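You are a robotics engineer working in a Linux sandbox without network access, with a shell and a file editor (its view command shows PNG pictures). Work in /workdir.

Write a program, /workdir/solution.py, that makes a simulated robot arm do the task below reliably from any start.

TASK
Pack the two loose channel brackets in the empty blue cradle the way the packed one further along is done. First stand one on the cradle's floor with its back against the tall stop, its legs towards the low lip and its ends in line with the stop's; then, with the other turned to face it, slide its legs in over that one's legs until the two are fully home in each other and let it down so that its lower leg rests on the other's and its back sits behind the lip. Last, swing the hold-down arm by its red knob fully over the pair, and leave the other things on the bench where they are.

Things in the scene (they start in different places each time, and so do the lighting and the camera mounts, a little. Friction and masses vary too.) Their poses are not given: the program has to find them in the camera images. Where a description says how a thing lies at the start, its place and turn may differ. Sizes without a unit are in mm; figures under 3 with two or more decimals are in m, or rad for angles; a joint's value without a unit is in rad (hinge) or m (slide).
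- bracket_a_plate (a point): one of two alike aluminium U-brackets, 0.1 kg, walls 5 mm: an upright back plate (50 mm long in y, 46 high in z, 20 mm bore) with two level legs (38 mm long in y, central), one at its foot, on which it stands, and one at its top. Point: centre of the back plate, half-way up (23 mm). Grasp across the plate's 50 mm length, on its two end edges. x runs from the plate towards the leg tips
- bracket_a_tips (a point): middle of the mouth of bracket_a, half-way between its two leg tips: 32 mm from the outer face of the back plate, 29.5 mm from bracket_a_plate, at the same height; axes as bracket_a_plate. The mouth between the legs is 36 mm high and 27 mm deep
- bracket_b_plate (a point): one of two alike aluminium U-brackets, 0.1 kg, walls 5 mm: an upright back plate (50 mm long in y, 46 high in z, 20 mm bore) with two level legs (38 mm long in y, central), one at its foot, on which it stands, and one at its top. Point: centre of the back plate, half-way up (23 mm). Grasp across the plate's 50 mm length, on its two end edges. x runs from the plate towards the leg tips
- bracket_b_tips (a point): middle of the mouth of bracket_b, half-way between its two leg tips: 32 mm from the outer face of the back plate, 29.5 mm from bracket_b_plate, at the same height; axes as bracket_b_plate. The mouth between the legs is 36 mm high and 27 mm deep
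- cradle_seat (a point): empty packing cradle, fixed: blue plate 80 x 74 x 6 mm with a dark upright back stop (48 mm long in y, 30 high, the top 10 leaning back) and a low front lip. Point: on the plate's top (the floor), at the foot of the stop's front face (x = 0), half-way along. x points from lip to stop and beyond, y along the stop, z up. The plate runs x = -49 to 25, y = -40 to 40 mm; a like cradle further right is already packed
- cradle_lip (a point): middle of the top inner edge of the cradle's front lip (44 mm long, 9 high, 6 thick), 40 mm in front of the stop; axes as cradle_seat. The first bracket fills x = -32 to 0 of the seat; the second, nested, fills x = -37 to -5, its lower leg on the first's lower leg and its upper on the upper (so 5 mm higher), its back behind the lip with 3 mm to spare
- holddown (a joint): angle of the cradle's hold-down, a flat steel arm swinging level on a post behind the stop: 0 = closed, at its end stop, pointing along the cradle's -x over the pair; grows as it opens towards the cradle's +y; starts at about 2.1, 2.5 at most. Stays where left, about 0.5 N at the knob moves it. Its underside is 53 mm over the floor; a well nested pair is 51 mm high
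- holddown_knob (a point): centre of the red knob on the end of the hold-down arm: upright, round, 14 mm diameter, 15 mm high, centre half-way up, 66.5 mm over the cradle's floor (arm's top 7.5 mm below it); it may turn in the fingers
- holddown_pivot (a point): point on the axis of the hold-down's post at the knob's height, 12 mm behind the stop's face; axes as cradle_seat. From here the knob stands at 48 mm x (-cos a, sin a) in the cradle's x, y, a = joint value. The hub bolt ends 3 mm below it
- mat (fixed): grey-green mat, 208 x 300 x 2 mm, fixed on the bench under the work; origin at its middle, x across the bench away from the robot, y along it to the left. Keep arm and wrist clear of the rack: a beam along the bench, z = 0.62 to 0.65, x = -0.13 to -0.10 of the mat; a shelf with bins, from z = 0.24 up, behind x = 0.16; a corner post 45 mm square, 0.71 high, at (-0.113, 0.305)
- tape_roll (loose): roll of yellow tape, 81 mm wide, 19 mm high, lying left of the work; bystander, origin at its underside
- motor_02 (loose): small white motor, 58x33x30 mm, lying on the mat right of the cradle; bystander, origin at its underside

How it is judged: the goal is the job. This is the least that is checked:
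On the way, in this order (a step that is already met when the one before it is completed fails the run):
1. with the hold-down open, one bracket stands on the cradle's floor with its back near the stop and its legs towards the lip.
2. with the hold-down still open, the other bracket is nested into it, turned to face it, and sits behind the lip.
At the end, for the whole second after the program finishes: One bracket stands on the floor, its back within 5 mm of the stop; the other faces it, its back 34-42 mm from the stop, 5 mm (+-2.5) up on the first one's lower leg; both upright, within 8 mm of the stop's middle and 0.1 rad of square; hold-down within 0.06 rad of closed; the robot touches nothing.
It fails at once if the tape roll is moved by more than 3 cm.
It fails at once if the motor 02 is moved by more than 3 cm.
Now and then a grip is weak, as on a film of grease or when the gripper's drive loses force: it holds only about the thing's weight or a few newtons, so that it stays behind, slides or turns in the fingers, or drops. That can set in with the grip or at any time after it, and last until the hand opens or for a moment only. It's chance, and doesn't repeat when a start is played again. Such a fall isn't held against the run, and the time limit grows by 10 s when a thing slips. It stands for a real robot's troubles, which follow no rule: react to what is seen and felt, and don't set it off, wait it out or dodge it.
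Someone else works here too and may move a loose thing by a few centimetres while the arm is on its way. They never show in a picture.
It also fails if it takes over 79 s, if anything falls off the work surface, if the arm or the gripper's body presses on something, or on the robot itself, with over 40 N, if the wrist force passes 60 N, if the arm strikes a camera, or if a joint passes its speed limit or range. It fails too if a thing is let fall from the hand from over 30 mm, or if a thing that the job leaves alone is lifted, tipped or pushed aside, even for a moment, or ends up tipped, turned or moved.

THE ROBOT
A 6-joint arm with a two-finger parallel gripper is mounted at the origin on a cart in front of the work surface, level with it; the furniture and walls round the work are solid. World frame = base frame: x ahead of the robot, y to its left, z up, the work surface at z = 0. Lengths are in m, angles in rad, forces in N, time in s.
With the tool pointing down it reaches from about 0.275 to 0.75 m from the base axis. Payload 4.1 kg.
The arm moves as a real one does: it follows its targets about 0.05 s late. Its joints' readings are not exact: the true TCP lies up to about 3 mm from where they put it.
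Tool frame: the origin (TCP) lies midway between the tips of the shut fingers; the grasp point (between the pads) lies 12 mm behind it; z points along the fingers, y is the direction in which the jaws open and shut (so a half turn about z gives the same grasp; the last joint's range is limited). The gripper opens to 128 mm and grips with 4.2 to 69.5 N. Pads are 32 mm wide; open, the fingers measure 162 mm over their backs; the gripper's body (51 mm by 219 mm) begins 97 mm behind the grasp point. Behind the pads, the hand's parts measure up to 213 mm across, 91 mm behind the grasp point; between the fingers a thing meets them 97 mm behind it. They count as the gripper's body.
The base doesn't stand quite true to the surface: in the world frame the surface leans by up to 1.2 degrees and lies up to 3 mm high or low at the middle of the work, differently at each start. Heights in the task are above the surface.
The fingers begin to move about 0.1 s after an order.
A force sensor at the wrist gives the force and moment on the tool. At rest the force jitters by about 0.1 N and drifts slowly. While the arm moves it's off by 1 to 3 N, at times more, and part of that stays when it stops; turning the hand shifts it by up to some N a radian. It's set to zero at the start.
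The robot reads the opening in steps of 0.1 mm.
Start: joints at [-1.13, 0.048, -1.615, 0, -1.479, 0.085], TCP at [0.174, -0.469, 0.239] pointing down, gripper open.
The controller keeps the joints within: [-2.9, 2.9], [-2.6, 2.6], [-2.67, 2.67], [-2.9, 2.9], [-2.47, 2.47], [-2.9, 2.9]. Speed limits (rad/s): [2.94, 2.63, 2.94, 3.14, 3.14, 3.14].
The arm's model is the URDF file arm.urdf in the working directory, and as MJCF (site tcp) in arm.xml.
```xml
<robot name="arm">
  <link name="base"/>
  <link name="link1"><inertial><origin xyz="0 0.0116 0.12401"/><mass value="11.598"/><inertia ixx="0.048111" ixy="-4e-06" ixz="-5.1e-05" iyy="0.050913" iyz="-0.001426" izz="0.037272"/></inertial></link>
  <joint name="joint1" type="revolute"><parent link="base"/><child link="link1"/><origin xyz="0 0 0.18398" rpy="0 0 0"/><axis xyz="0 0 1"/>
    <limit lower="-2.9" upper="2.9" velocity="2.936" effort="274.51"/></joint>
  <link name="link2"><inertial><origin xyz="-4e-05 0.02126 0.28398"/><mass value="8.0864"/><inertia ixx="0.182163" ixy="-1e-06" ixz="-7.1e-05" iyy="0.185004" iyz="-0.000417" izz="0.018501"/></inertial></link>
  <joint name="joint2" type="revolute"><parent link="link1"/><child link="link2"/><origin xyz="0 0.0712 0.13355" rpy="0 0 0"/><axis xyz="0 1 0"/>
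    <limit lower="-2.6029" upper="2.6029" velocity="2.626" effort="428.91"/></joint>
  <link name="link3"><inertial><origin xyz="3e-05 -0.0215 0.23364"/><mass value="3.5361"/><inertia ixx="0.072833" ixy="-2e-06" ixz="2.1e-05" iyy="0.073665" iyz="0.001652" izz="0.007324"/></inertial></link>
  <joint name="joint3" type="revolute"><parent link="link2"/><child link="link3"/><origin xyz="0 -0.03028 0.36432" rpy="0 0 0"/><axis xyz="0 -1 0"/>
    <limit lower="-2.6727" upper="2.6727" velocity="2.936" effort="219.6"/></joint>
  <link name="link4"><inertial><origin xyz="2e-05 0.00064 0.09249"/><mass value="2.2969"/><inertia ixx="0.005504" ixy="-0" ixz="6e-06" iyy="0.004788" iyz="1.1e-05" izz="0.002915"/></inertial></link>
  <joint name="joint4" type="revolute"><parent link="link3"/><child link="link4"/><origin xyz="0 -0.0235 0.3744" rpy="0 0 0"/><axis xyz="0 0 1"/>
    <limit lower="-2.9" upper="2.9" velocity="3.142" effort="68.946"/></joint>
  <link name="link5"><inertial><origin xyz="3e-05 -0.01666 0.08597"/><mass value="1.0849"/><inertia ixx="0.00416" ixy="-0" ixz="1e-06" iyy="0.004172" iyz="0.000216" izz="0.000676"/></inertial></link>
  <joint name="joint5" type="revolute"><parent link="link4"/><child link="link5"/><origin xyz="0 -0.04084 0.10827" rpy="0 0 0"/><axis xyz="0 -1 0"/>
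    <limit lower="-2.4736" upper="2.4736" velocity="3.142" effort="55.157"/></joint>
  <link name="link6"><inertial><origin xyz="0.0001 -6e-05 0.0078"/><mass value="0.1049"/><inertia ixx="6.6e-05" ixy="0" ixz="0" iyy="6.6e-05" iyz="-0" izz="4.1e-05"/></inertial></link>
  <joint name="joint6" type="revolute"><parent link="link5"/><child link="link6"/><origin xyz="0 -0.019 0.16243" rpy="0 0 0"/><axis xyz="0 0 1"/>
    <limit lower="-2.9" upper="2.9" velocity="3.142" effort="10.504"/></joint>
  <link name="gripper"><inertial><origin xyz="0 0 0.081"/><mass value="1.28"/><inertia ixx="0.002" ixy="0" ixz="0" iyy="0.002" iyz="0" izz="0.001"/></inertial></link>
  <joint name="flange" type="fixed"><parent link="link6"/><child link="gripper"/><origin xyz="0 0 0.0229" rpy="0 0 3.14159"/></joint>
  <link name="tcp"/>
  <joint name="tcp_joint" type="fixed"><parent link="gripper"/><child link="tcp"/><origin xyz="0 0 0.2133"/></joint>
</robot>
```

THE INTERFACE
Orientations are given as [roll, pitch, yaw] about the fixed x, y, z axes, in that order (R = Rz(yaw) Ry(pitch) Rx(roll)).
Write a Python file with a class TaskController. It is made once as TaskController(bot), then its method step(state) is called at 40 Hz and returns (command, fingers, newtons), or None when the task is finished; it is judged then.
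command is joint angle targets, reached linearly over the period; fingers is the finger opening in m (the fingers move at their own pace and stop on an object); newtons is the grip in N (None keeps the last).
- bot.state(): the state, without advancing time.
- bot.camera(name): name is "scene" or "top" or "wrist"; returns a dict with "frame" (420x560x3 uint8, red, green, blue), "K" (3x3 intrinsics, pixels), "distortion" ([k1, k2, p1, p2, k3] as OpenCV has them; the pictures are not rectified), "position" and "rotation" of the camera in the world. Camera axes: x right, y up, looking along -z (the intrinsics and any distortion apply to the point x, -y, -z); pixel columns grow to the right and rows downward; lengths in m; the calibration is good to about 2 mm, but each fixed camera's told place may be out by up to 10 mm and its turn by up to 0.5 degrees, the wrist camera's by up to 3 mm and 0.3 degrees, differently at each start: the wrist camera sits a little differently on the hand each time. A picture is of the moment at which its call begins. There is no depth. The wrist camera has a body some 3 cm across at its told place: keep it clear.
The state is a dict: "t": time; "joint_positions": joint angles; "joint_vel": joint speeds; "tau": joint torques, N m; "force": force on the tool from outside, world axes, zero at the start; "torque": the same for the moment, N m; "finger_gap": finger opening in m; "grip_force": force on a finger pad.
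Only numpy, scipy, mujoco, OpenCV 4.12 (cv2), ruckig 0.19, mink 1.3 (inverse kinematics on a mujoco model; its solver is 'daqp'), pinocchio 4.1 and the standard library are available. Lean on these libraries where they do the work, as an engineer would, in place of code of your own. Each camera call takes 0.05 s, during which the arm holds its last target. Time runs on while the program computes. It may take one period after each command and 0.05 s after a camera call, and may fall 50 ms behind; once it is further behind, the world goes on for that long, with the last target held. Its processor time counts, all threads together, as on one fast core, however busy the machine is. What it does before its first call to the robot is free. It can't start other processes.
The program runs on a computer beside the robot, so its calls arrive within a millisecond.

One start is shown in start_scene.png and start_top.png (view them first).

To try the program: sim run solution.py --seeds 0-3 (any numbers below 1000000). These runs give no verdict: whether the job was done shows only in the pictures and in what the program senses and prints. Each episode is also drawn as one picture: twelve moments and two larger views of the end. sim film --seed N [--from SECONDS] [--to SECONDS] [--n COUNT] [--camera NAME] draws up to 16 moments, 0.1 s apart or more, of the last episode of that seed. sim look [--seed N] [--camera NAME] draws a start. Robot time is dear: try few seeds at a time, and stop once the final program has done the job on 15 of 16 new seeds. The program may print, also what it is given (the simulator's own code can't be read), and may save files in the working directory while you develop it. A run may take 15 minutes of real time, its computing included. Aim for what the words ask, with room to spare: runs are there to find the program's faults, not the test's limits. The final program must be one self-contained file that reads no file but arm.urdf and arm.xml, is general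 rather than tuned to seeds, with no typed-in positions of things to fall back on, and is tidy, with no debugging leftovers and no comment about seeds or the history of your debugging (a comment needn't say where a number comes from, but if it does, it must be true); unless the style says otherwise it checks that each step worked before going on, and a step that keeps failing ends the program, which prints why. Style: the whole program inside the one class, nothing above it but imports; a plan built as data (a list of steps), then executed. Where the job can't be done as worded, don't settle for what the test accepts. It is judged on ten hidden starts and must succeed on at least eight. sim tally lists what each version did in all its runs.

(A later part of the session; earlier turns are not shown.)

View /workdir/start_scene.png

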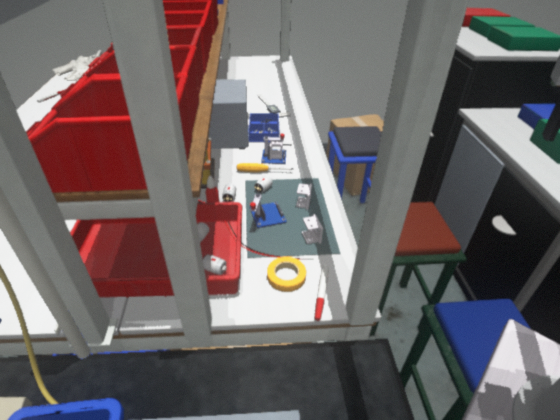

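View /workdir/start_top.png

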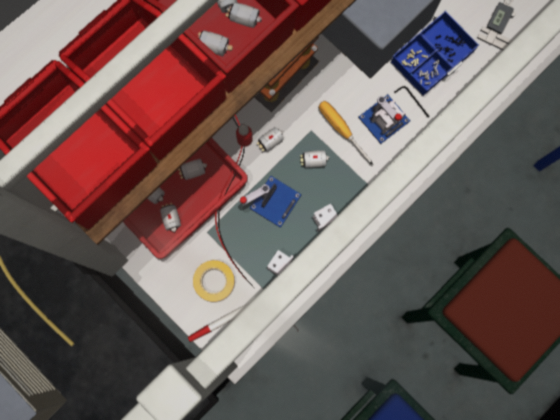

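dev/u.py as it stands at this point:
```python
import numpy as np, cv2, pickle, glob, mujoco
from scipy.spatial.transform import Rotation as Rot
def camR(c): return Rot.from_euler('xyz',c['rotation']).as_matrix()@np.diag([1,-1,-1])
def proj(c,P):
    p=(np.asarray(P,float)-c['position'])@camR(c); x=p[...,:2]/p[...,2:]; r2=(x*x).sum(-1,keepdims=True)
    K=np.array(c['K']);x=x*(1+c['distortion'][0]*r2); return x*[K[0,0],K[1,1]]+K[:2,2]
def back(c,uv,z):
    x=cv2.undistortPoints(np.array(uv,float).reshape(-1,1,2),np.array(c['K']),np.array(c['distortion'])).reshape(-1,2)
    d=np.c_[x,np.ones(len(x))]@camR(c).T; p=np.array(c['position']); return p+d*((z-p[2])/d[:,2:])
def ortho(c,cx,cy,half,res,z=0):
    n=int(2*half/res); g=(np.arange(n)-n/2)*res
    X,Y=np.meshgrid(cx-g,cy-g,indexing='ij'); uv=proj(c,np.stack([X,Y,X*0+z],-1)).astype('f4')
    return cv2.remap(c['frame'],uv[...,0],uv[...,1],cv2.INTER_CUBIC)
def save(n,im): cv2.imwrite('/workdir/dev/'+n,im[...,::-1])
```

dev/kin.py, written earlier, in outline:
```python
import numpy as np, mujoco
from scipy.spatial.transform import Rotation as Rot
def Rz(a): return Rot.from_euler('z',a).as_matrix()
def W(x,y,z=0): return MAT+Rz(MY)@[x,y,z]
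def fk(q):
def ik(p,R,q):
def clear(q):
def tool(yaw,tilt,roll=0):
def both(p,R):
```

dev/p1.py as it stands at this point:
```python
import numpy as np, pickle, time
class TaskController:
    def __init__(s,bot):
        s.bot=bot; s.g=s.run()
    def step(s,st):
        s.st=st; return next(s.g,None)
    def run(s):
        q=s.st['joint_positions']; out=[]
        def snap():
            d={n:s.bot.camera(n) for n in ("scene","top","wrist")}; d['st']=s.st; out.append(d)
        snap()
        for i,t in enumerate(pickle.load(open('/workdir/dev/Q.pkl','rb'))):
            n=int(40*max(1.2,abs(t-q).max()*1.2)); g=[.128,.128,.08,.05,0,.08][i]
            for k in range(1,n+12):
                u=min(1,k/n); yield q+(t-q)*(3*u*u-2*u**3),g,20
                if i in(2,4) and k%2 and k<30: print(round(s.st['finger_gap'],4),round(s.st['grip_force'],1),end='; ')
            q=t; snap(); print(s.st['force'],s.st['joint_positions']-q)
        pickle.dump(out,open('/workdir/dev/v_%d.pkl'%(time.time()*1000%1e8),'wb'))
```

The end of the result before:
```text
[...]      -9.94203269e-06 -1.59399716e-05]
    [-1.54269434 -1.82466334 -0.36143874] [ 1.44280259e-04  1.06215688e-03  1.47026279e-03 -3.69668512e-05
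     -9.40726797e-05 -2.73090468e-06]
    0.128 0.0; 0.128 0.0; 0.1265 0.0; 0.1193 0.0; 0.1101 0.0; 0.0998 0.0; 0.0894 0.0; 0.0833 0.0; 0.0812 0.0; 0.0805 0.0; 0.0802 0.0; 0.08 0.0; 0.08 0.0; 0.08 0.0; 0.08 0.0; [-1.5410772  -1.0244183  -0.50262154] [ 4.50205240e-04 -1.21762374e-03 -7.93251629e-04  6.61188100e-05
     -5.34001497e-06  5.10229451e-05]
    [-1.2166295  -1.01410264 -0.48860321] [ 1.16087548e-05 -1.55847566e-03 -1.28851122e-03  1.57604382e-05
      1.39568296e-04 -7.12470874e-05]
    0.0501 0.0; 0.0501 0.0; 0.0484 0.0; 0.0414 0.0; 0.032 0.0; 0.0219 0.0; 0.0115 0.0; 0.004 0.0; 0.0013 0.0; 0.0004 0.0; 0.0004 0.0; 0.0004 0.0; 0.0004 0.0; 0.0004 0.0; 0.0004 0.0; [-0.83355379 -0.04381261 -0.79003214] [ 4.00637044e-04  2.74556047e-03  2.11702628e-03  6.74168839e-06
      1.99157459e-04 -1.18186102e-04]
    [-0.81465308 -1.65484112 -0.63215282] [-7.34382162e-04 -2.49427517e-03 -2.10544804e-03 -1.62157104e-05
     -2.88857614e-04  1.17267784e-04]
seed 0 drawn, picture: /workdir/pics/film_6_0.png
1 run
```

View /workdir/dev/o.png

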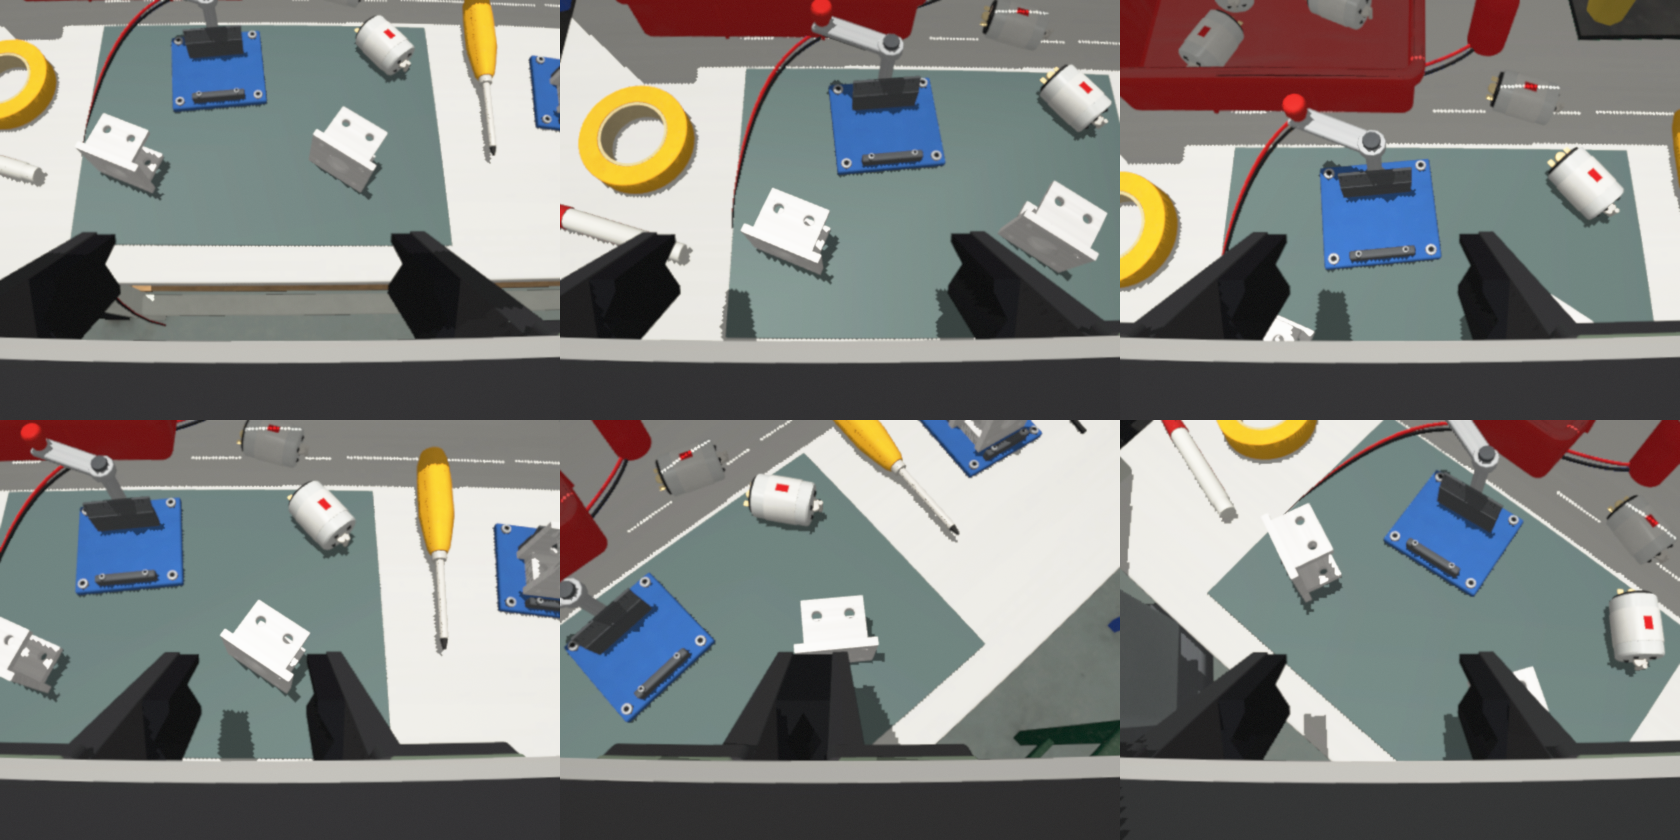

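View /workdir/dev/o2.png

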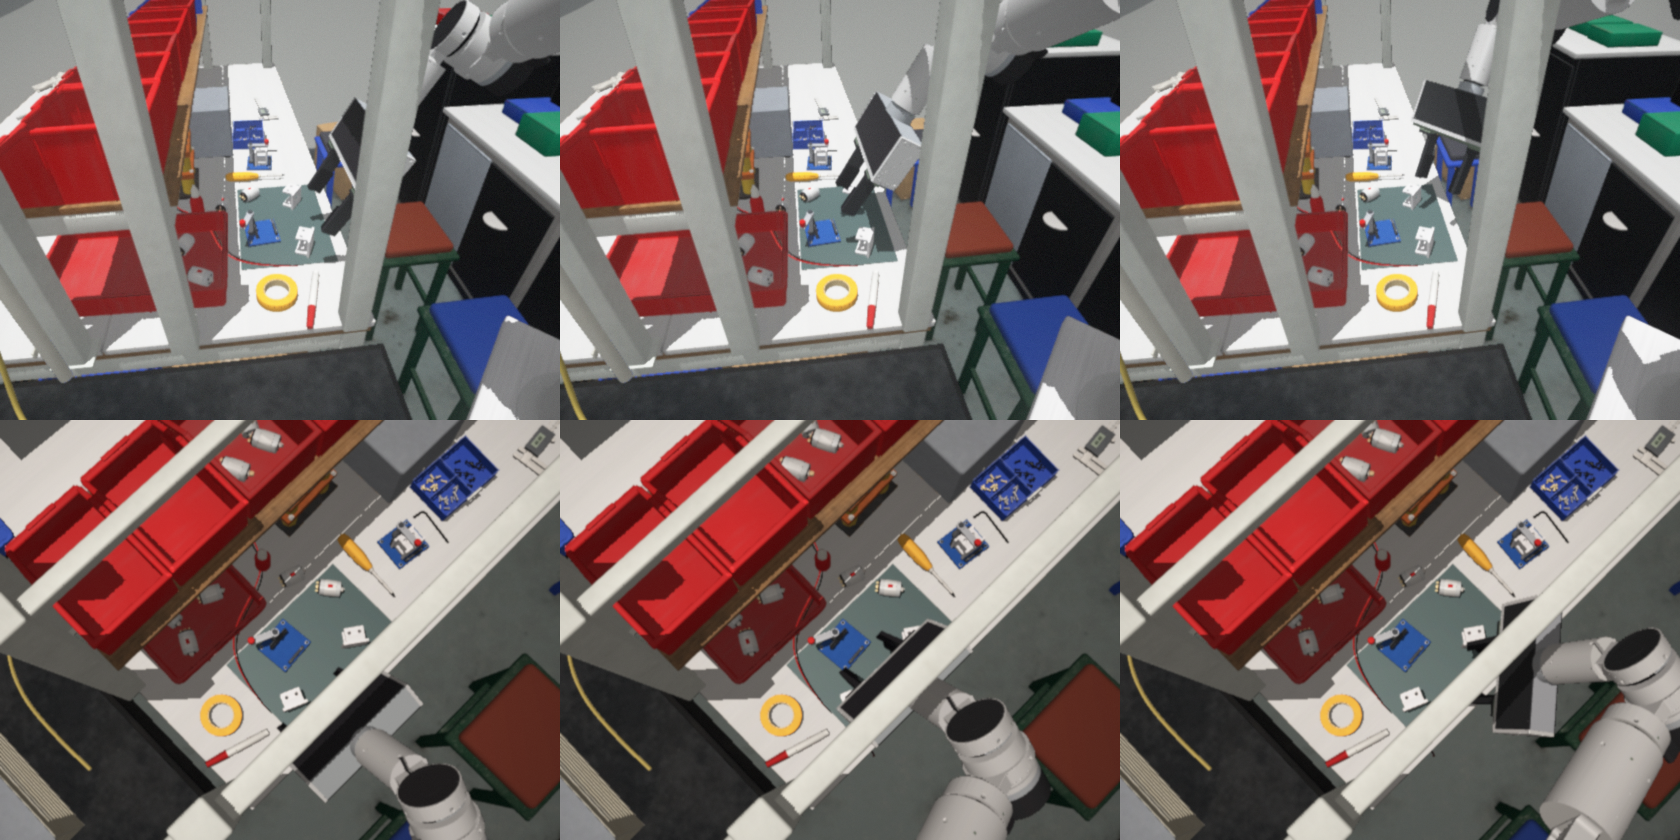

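```bash
cd /workdir/dev; python -c "
from u import *
import kin
o=pickle.load(open(sorted(glob.glob('v_*'))[-1],'rb'))
z=lambda i,x,y:cv2.resize(o[i]['wrist']['frame'][y:y+200,x:x+200],None,fx=4,fy=4,interpolation=cv2.INTER_CUBIC)
save('o.png',np.vstack([np.hstack([z(3,140,80),z(2,220,0)]),np.hstack([z(4,170,150),z(2,360,130)])]))
ims=[]
for i,n in [(3,'top'),(6,'top'),(3,'scene'),(6,'scene')]:
    c=o[i][n];im=c['frame'].copy();kin.fk(o[i]['st']['joint_positions'])
    for g in range(7):
        P=kin.d.geom_xpos[g];R=kin.d.geom_xmat[g].reshape(3,3);s=kin.m.geom_size[g]
        if kin.m.geom_type[g]==6: pts=np.array([[a,b,e] for a in(-1,1) for b in (-1,1) for e in (-1,1)])*s
        else:
            u=np.random.randn(400,3);u/=np.linalg.norm(u,axis=1)[:,None];pts=u*s[0];pts[:,2]+=np.sign(u[:,2])*s[1]
        if n=='scene' and g in (0,1,6): continue
        cv2.polylines(im,[cv2.convexHull(proj(c,pts@R.T+P).astype('i4'))],True,(0,255,0))
    ims.append(im)
save('o2.png',np.vstack([np.hstack(ims[:2]),np.hstack(ims[2:])]))
"; cd ..; for s in 4 5 6 7 8 9 10 11 12 13 14 15; do sim look --seed $s --camera scene; done | awk '{print $2}' > dev/l.txt; python -c "
import cv2,numpy as np
I=[cv2.resize(cv2.imread(f.strip())[140:300,200:400],None,fx=2.2,fy=2.2,interpolation=cv2.INTER_CUBIC) for f in open('dev/l.txt')]
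cv2.imwrite('dev/o3.png',np.vstack([np.hstack(I[k:k+4]) for k in (0,4,8)]))"
```

View /workdir/dev/o.png

View /workdir/dev/o2.png

View /workdir/dev/o3.png

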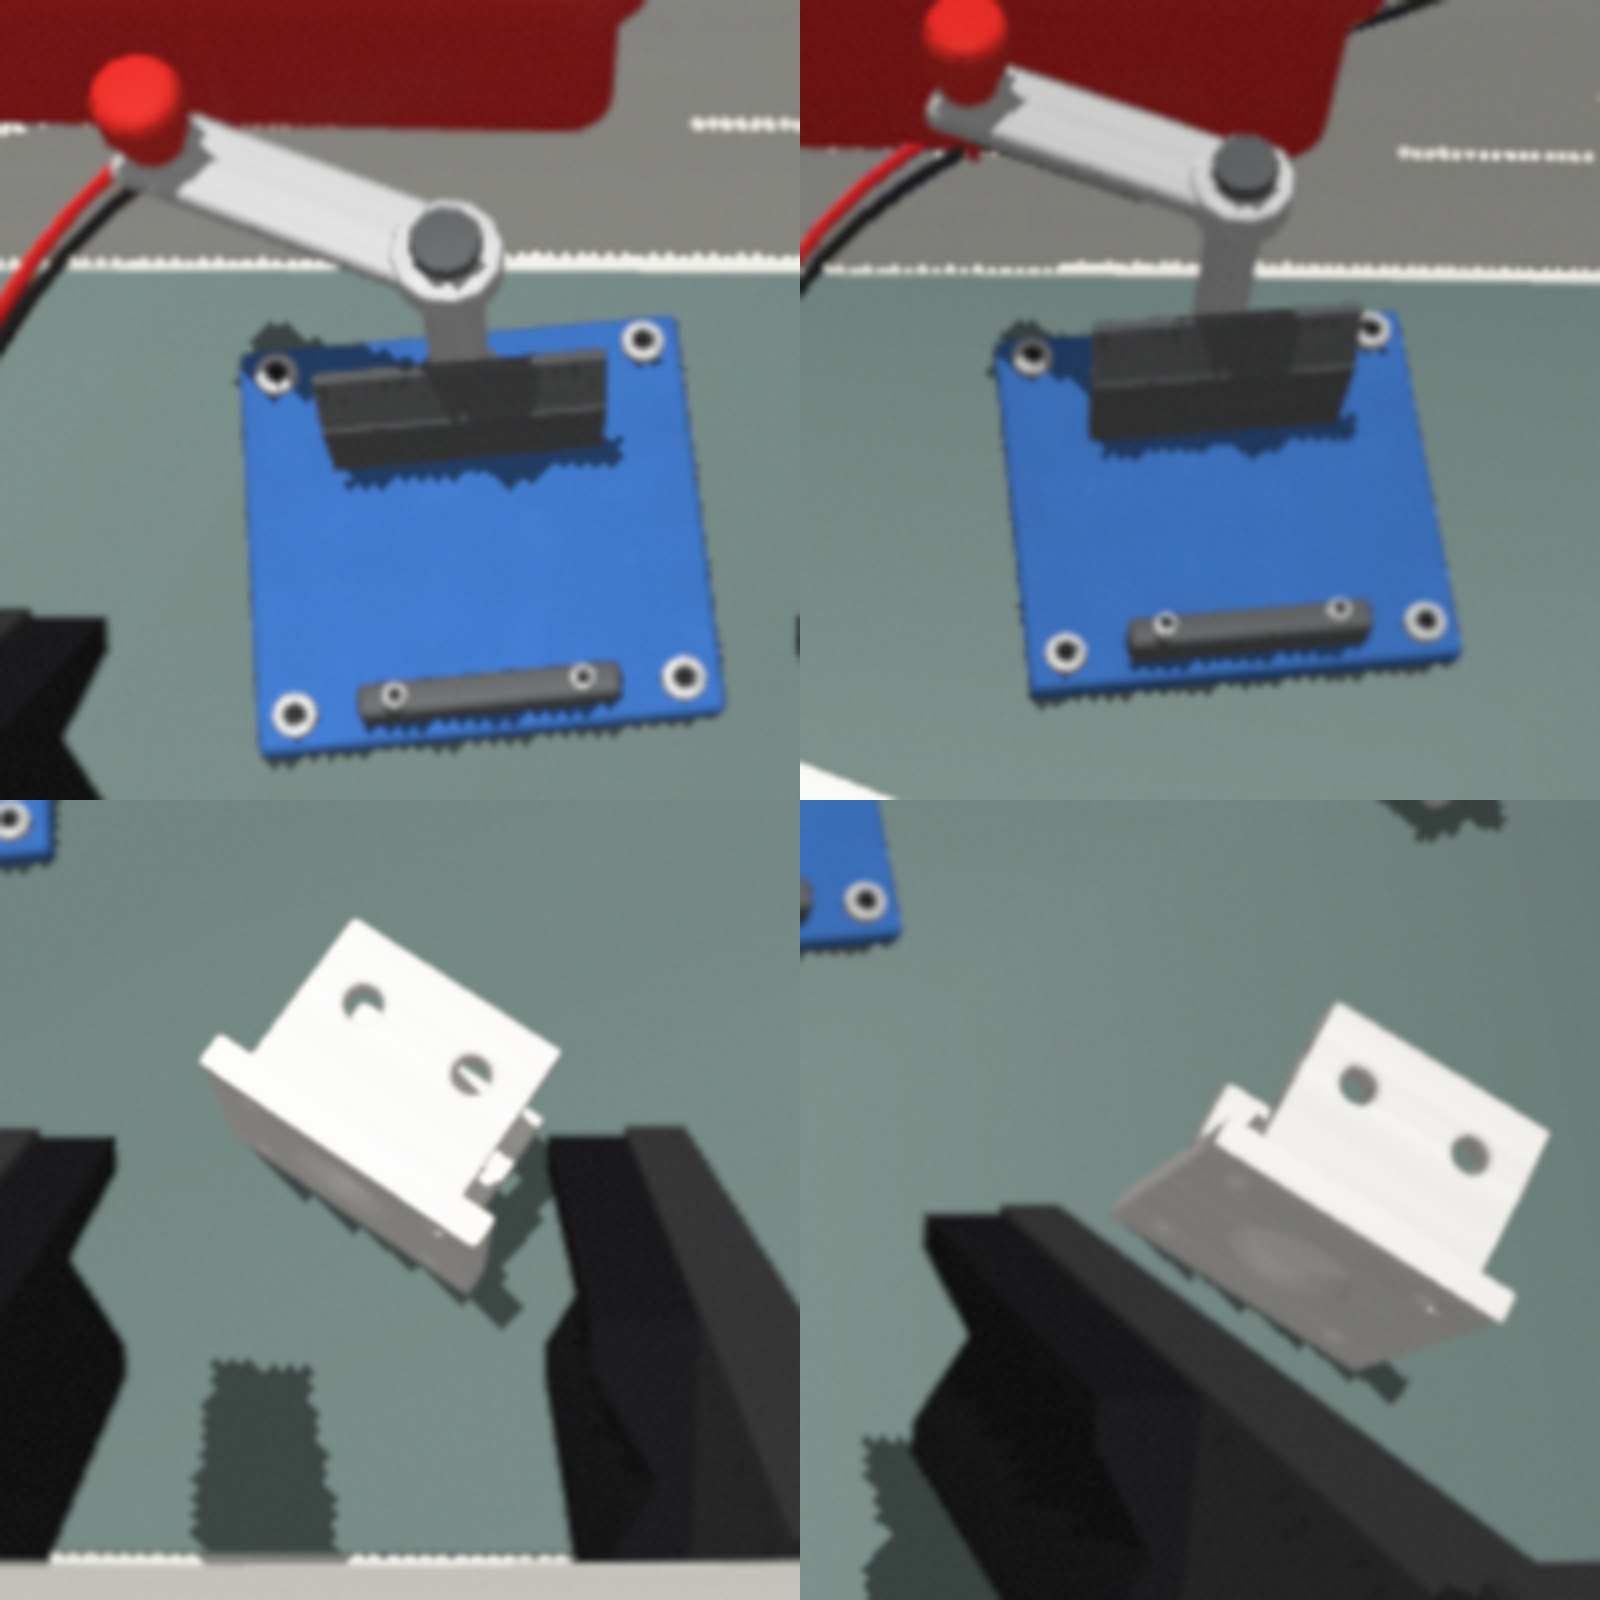

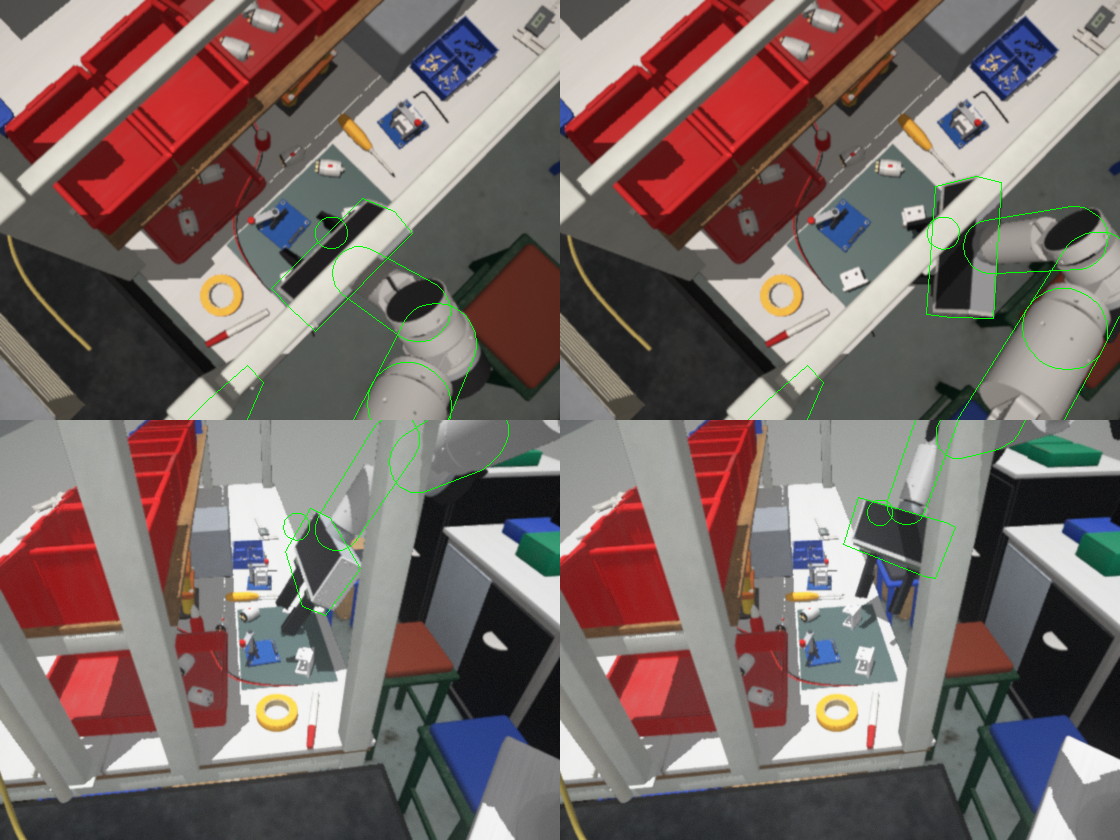

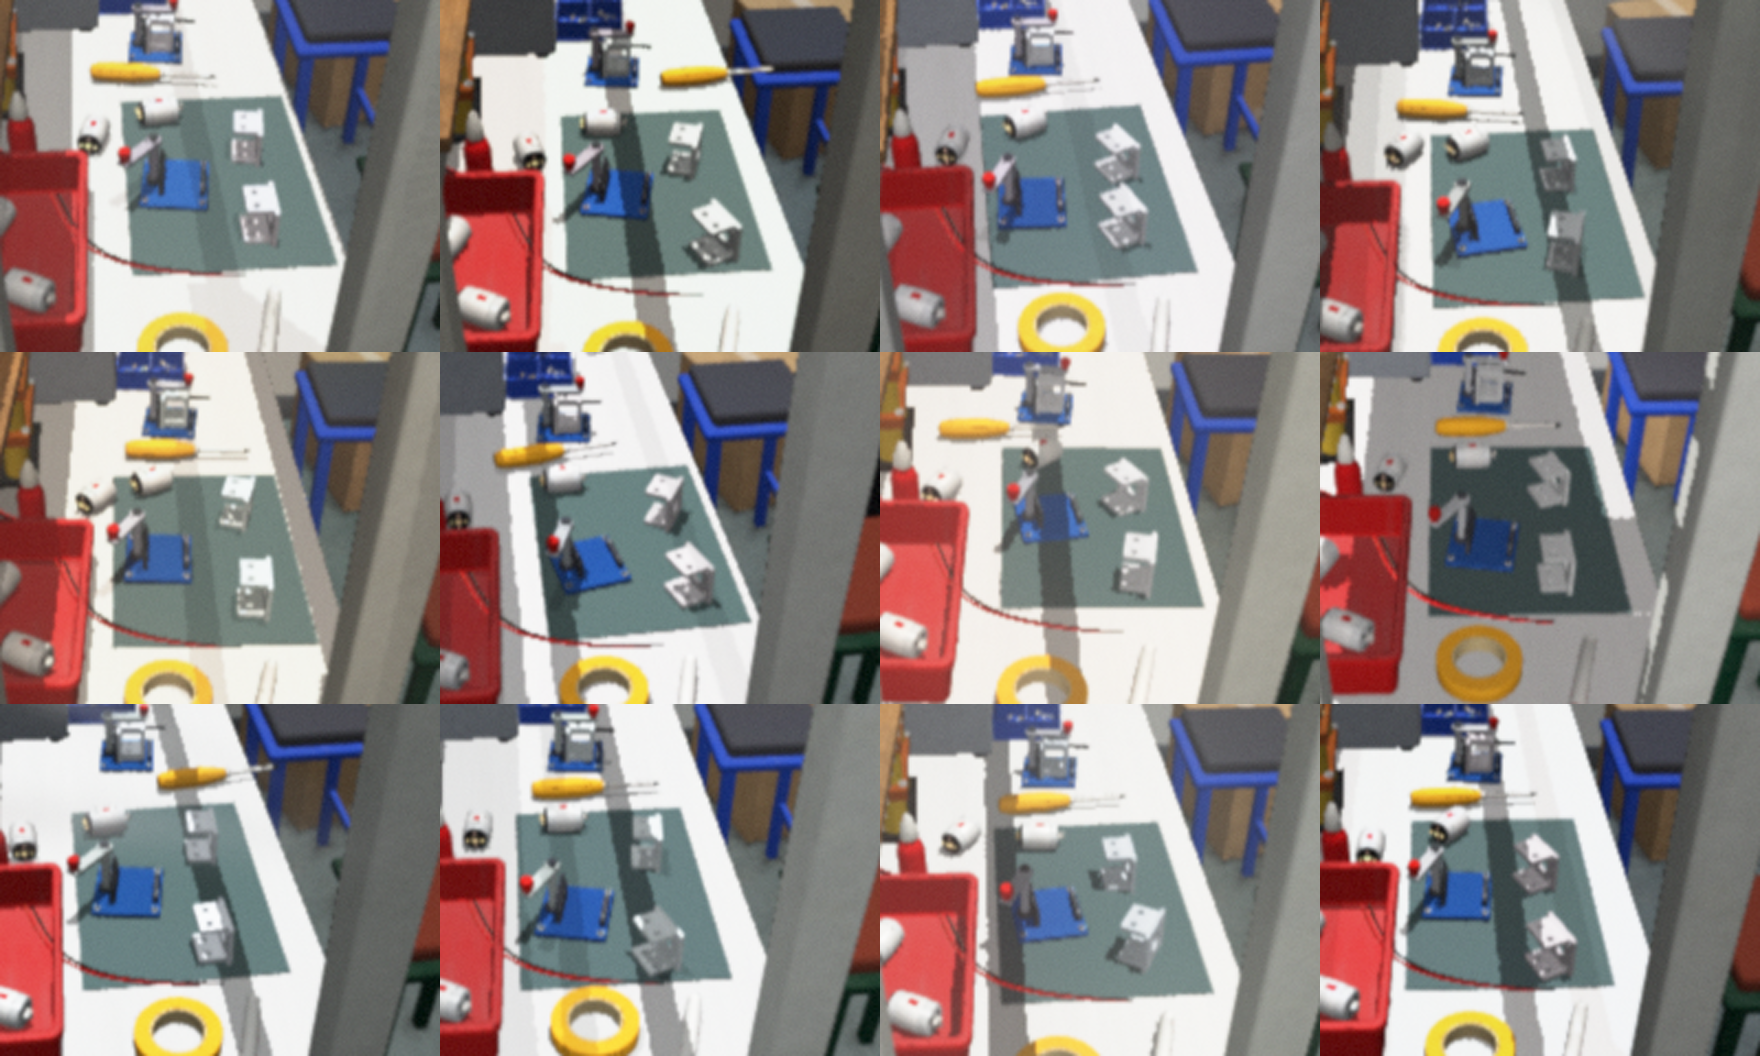

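```bash
cd /workdir/dev; python -c "
from u import *
import kin
o=pickle.load(open(sorted(glob.glob('v_*'))[-1],'rb'))
z=lambda i,x,y:cv2.resize((np.clip(o[i]['wrist']['frame'][y:y+130,x:x+200]/70,0,1)**.7*255).astype('u1'),None,fx=4,fy=4,interpolation=cv2.INTER_CUBIC)
save('o.png',np.vstack([np.hstack([z(2,0,220),z(2,360,220)]),np.hstack([z(5,150,220),z(6,300,220)])]))
c=o[2]['wrist'];p,R=kin.fk(o[2]['st']['joint_positions'])
for y in (-.064,.064):
  for x in (.016,.012,0,-.012,-.016): print(x,y,[proj(c,p+R@[x,y,zz]).round(1) for zz in (0,-.024,-.04)])
"; cd ..; sim film --seed 0 --from 0.5 --to 2.6 --n 4 --camera wrist
```

View /workdir/dev/o.png

```text
0.016 -0.064 [array([112.5, 226.5]), array([ 91.1, 241.2]), array([ 73.5, 253.2])]
0.012 -0.064 [array([113.2, 234.7]), array([ 92. , 250.4]), array([ 74.6, 263.3])]
0 -0.064 [array([115.4, 259. ]), array([ 94.9, 277.5]), array([ 78.1, 292.6])]
-0.012 -0.064 [array([117.7, 282.6]), array([ 97.7, 303.7]), array([ 81.6, 320.9])]
-0.016 -0.064 [array([118.4, 290.4]), array([ 98.7, 312.3]), array([ 82.8, 330.1])]
0.016 0.064 [array([386.9, 226.4]), array([401.1, 241.2]), array([412.8, 253.4])]
0.012 0.064 [array([386.5, 234.7]), array([400.5, 250.5]), array([412. , 263.5])]
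0 0.064 [array([385.1, 259.1]), array([398.6, 277.8]), array([409.8, 293.1])]
-0.012 0.064 [array([383.6, 282.8]), array([396.8, 304.2]), array([407.5, 321.6])]
-0.016 0.064 [array([383.2, 290.6]), array([396.2, 312.8]), array([406.7, 330.9])]
picture: /workdir/pics/part_1_0.png
```

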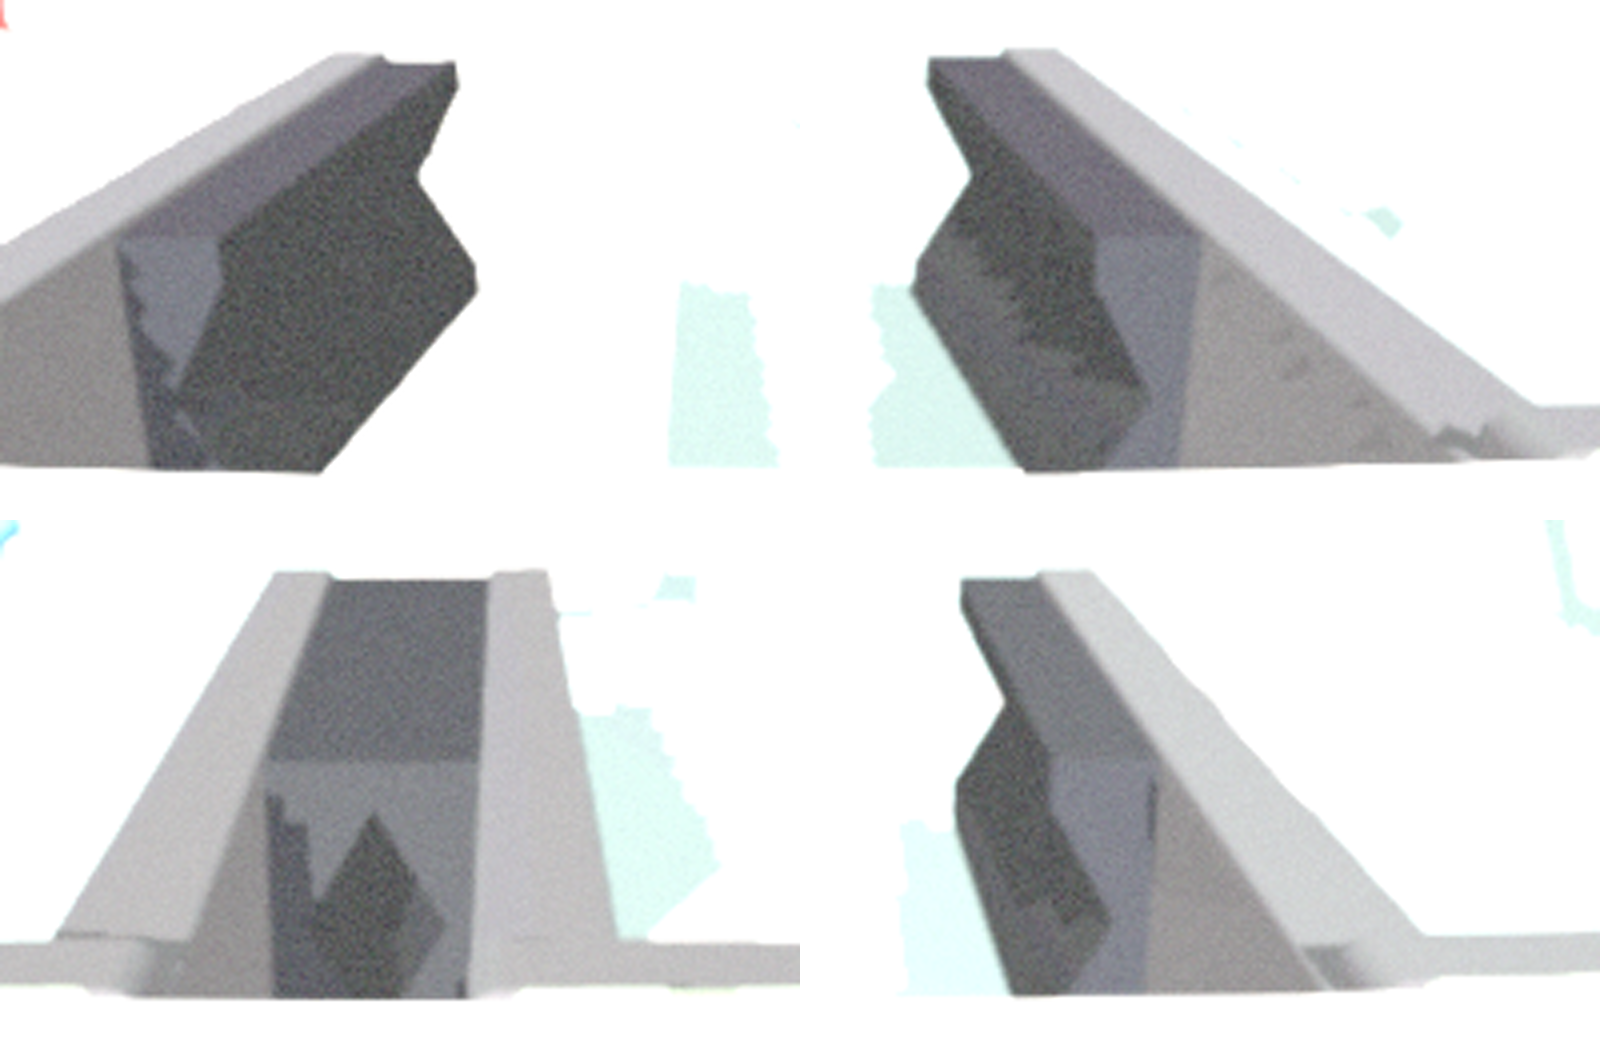

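```bash
cd /workdir/dev; mv v_*.pkl first.pkl; python -c "
from kin import *
import pickle
r=np.radians
P=[(W(-.11,0,.15),0,30),(W(-.07,-.05,.09),0,30),(W(0.02,.04,.10),0,30)]
Q=[both(p,tool(MY+r(a),r(t)))[1] for p,a,t in P];print([clear(q) for q in Q])
pickle.dump(Q,open('Q.pkl','wb'))"
sed -i 's/g=\[.128,.128,.08,.05,0,.08\]/g=[.128,.066,.066]/; s/if i in(2,4) and k%2 and k<30: print.*/if i==2 and k>=n and k%2: print(np.round((s.st["joint_positions"]-t)[:3]*1000,1),end=" ")/; s/n+12/n+(30 if i==2 else 12)/' p1.py; cd ..; for s in 1 2 5 6 7 8 10 11 13 14; do sim run dev/p1.py --seeds $s | tail -2 | head -1| cut -c1-330; mv dev/v_*.pkl dev/d$s.pkl; done; cd dev;python -c "
from u import *
O=[pickle.load(open('d%d.pkl'%s,'rb')) for s in (1,2,5,6,7,8,10,11,13)]
save('o.png',np.vstack([np.hstack([o[1]['wrist']['frame'] for o in O[k:k+3]]) for k in (0,3,6)]))
def ch(f):
    f=np.log(cv2.GaussianBlur(f.astype('f4'),(0,0),1)+4); g=np.clip(100+600*(f[...,1]-f[...,0]),0,255).astype('u1'); return np.dstack([g]*3)
save('o2.png',np.vstack([np.hstack([ch(o[i][n]['frame']) for o in (O[k],O[k+1],O[k+4])]) for k,i,n in ((0,1,'wrist'),(3,1,'wrist'),(0,0,'top'),(3,0,'top'))]))
"
```

View /workdir/dev/o.png

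View /workdir/dev/o2.png

```text
[(0.13, 'link2', 'post'), (0.087, 'link2', 'post'), (0.099, 'link3', 'post')]
seed 1 drawn, picture: /workdir/pics/film_7_1.png
seed 2 drawn, picture: /workdir/pics/film_8_2.png
seed 5 drawn, picture: /workdir/pics/film_9_5.png
seed 6 drawn, picture: /workdir/pics/film_10_6.png
seed 7 drawn, picture: /workdir/pics/film_11_7.png
seed 8 drawn, picture: /workdir/pics/film_12_8.png
seed 10 drawn, picture: /workdir/pics/film_13_10.png
seed 11 drawn, picture: /workdir/pics/film_14_11.png
seed 13 drawn, picture: /workdir/pics/film_15_13.png
seed 14 drawn, picture: /workdir/pics/film_16_14.png
```

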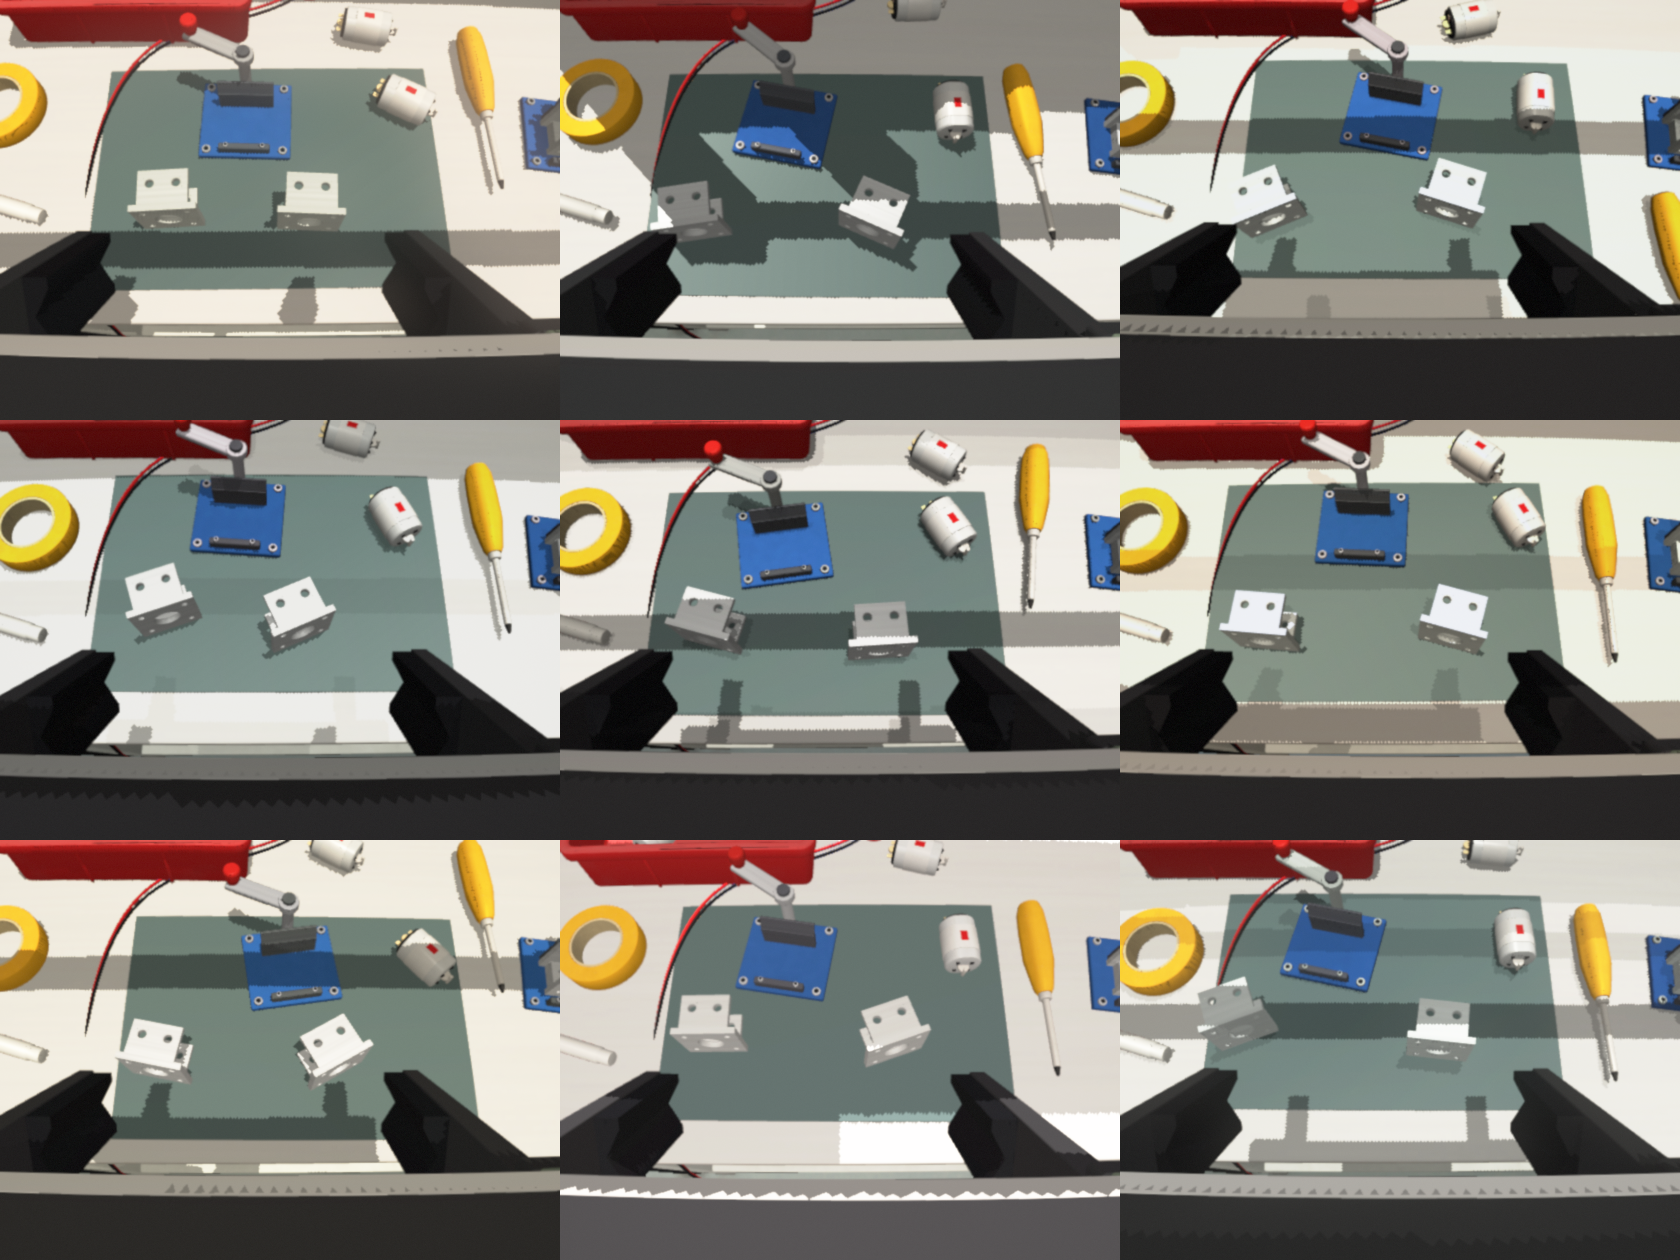

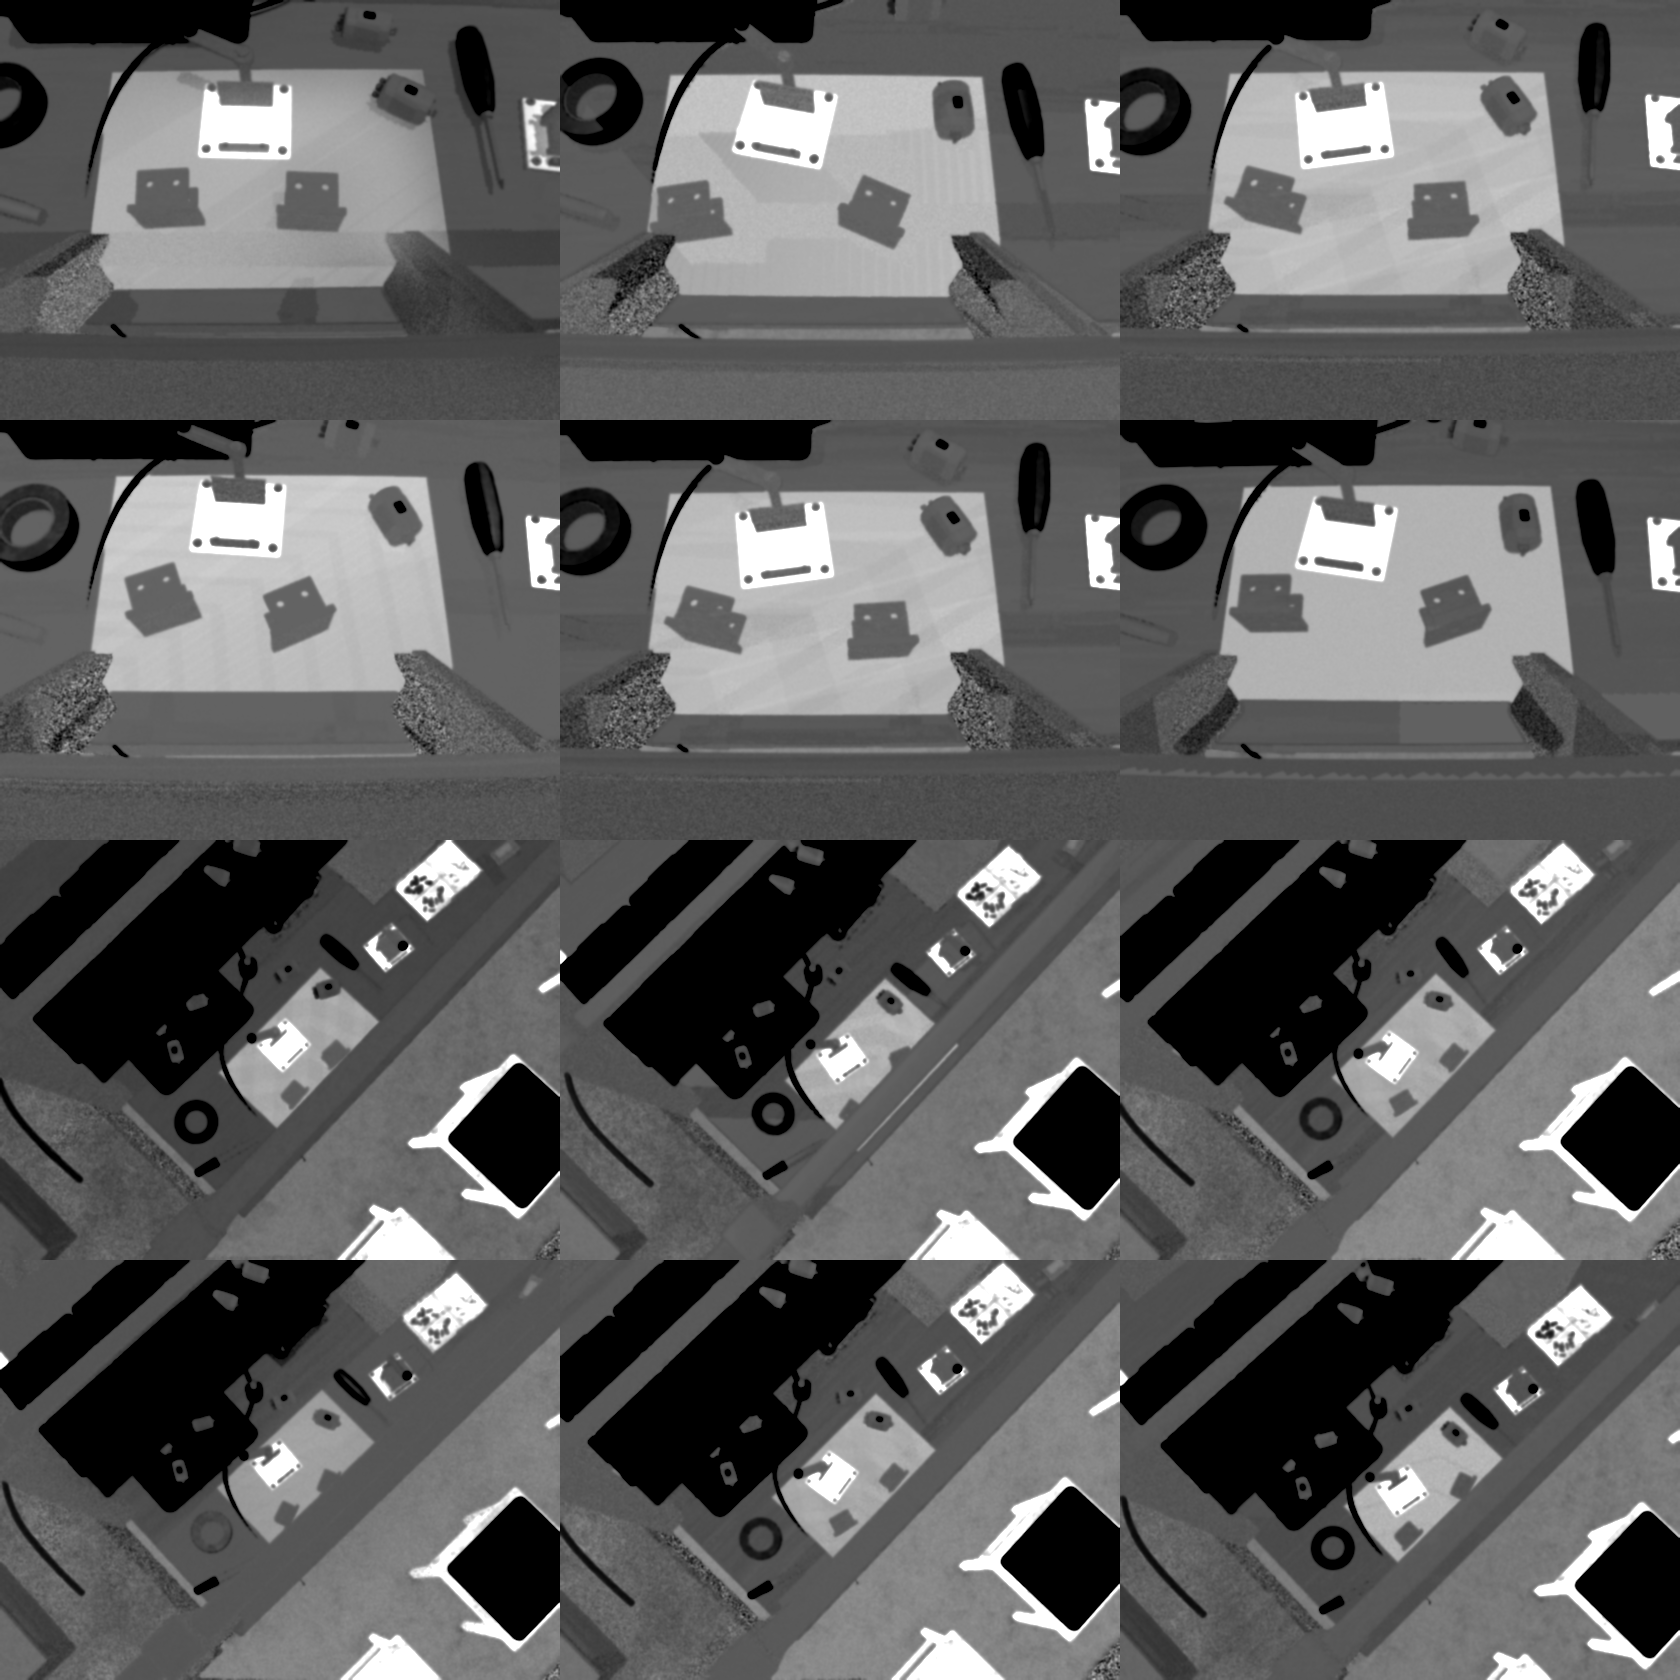

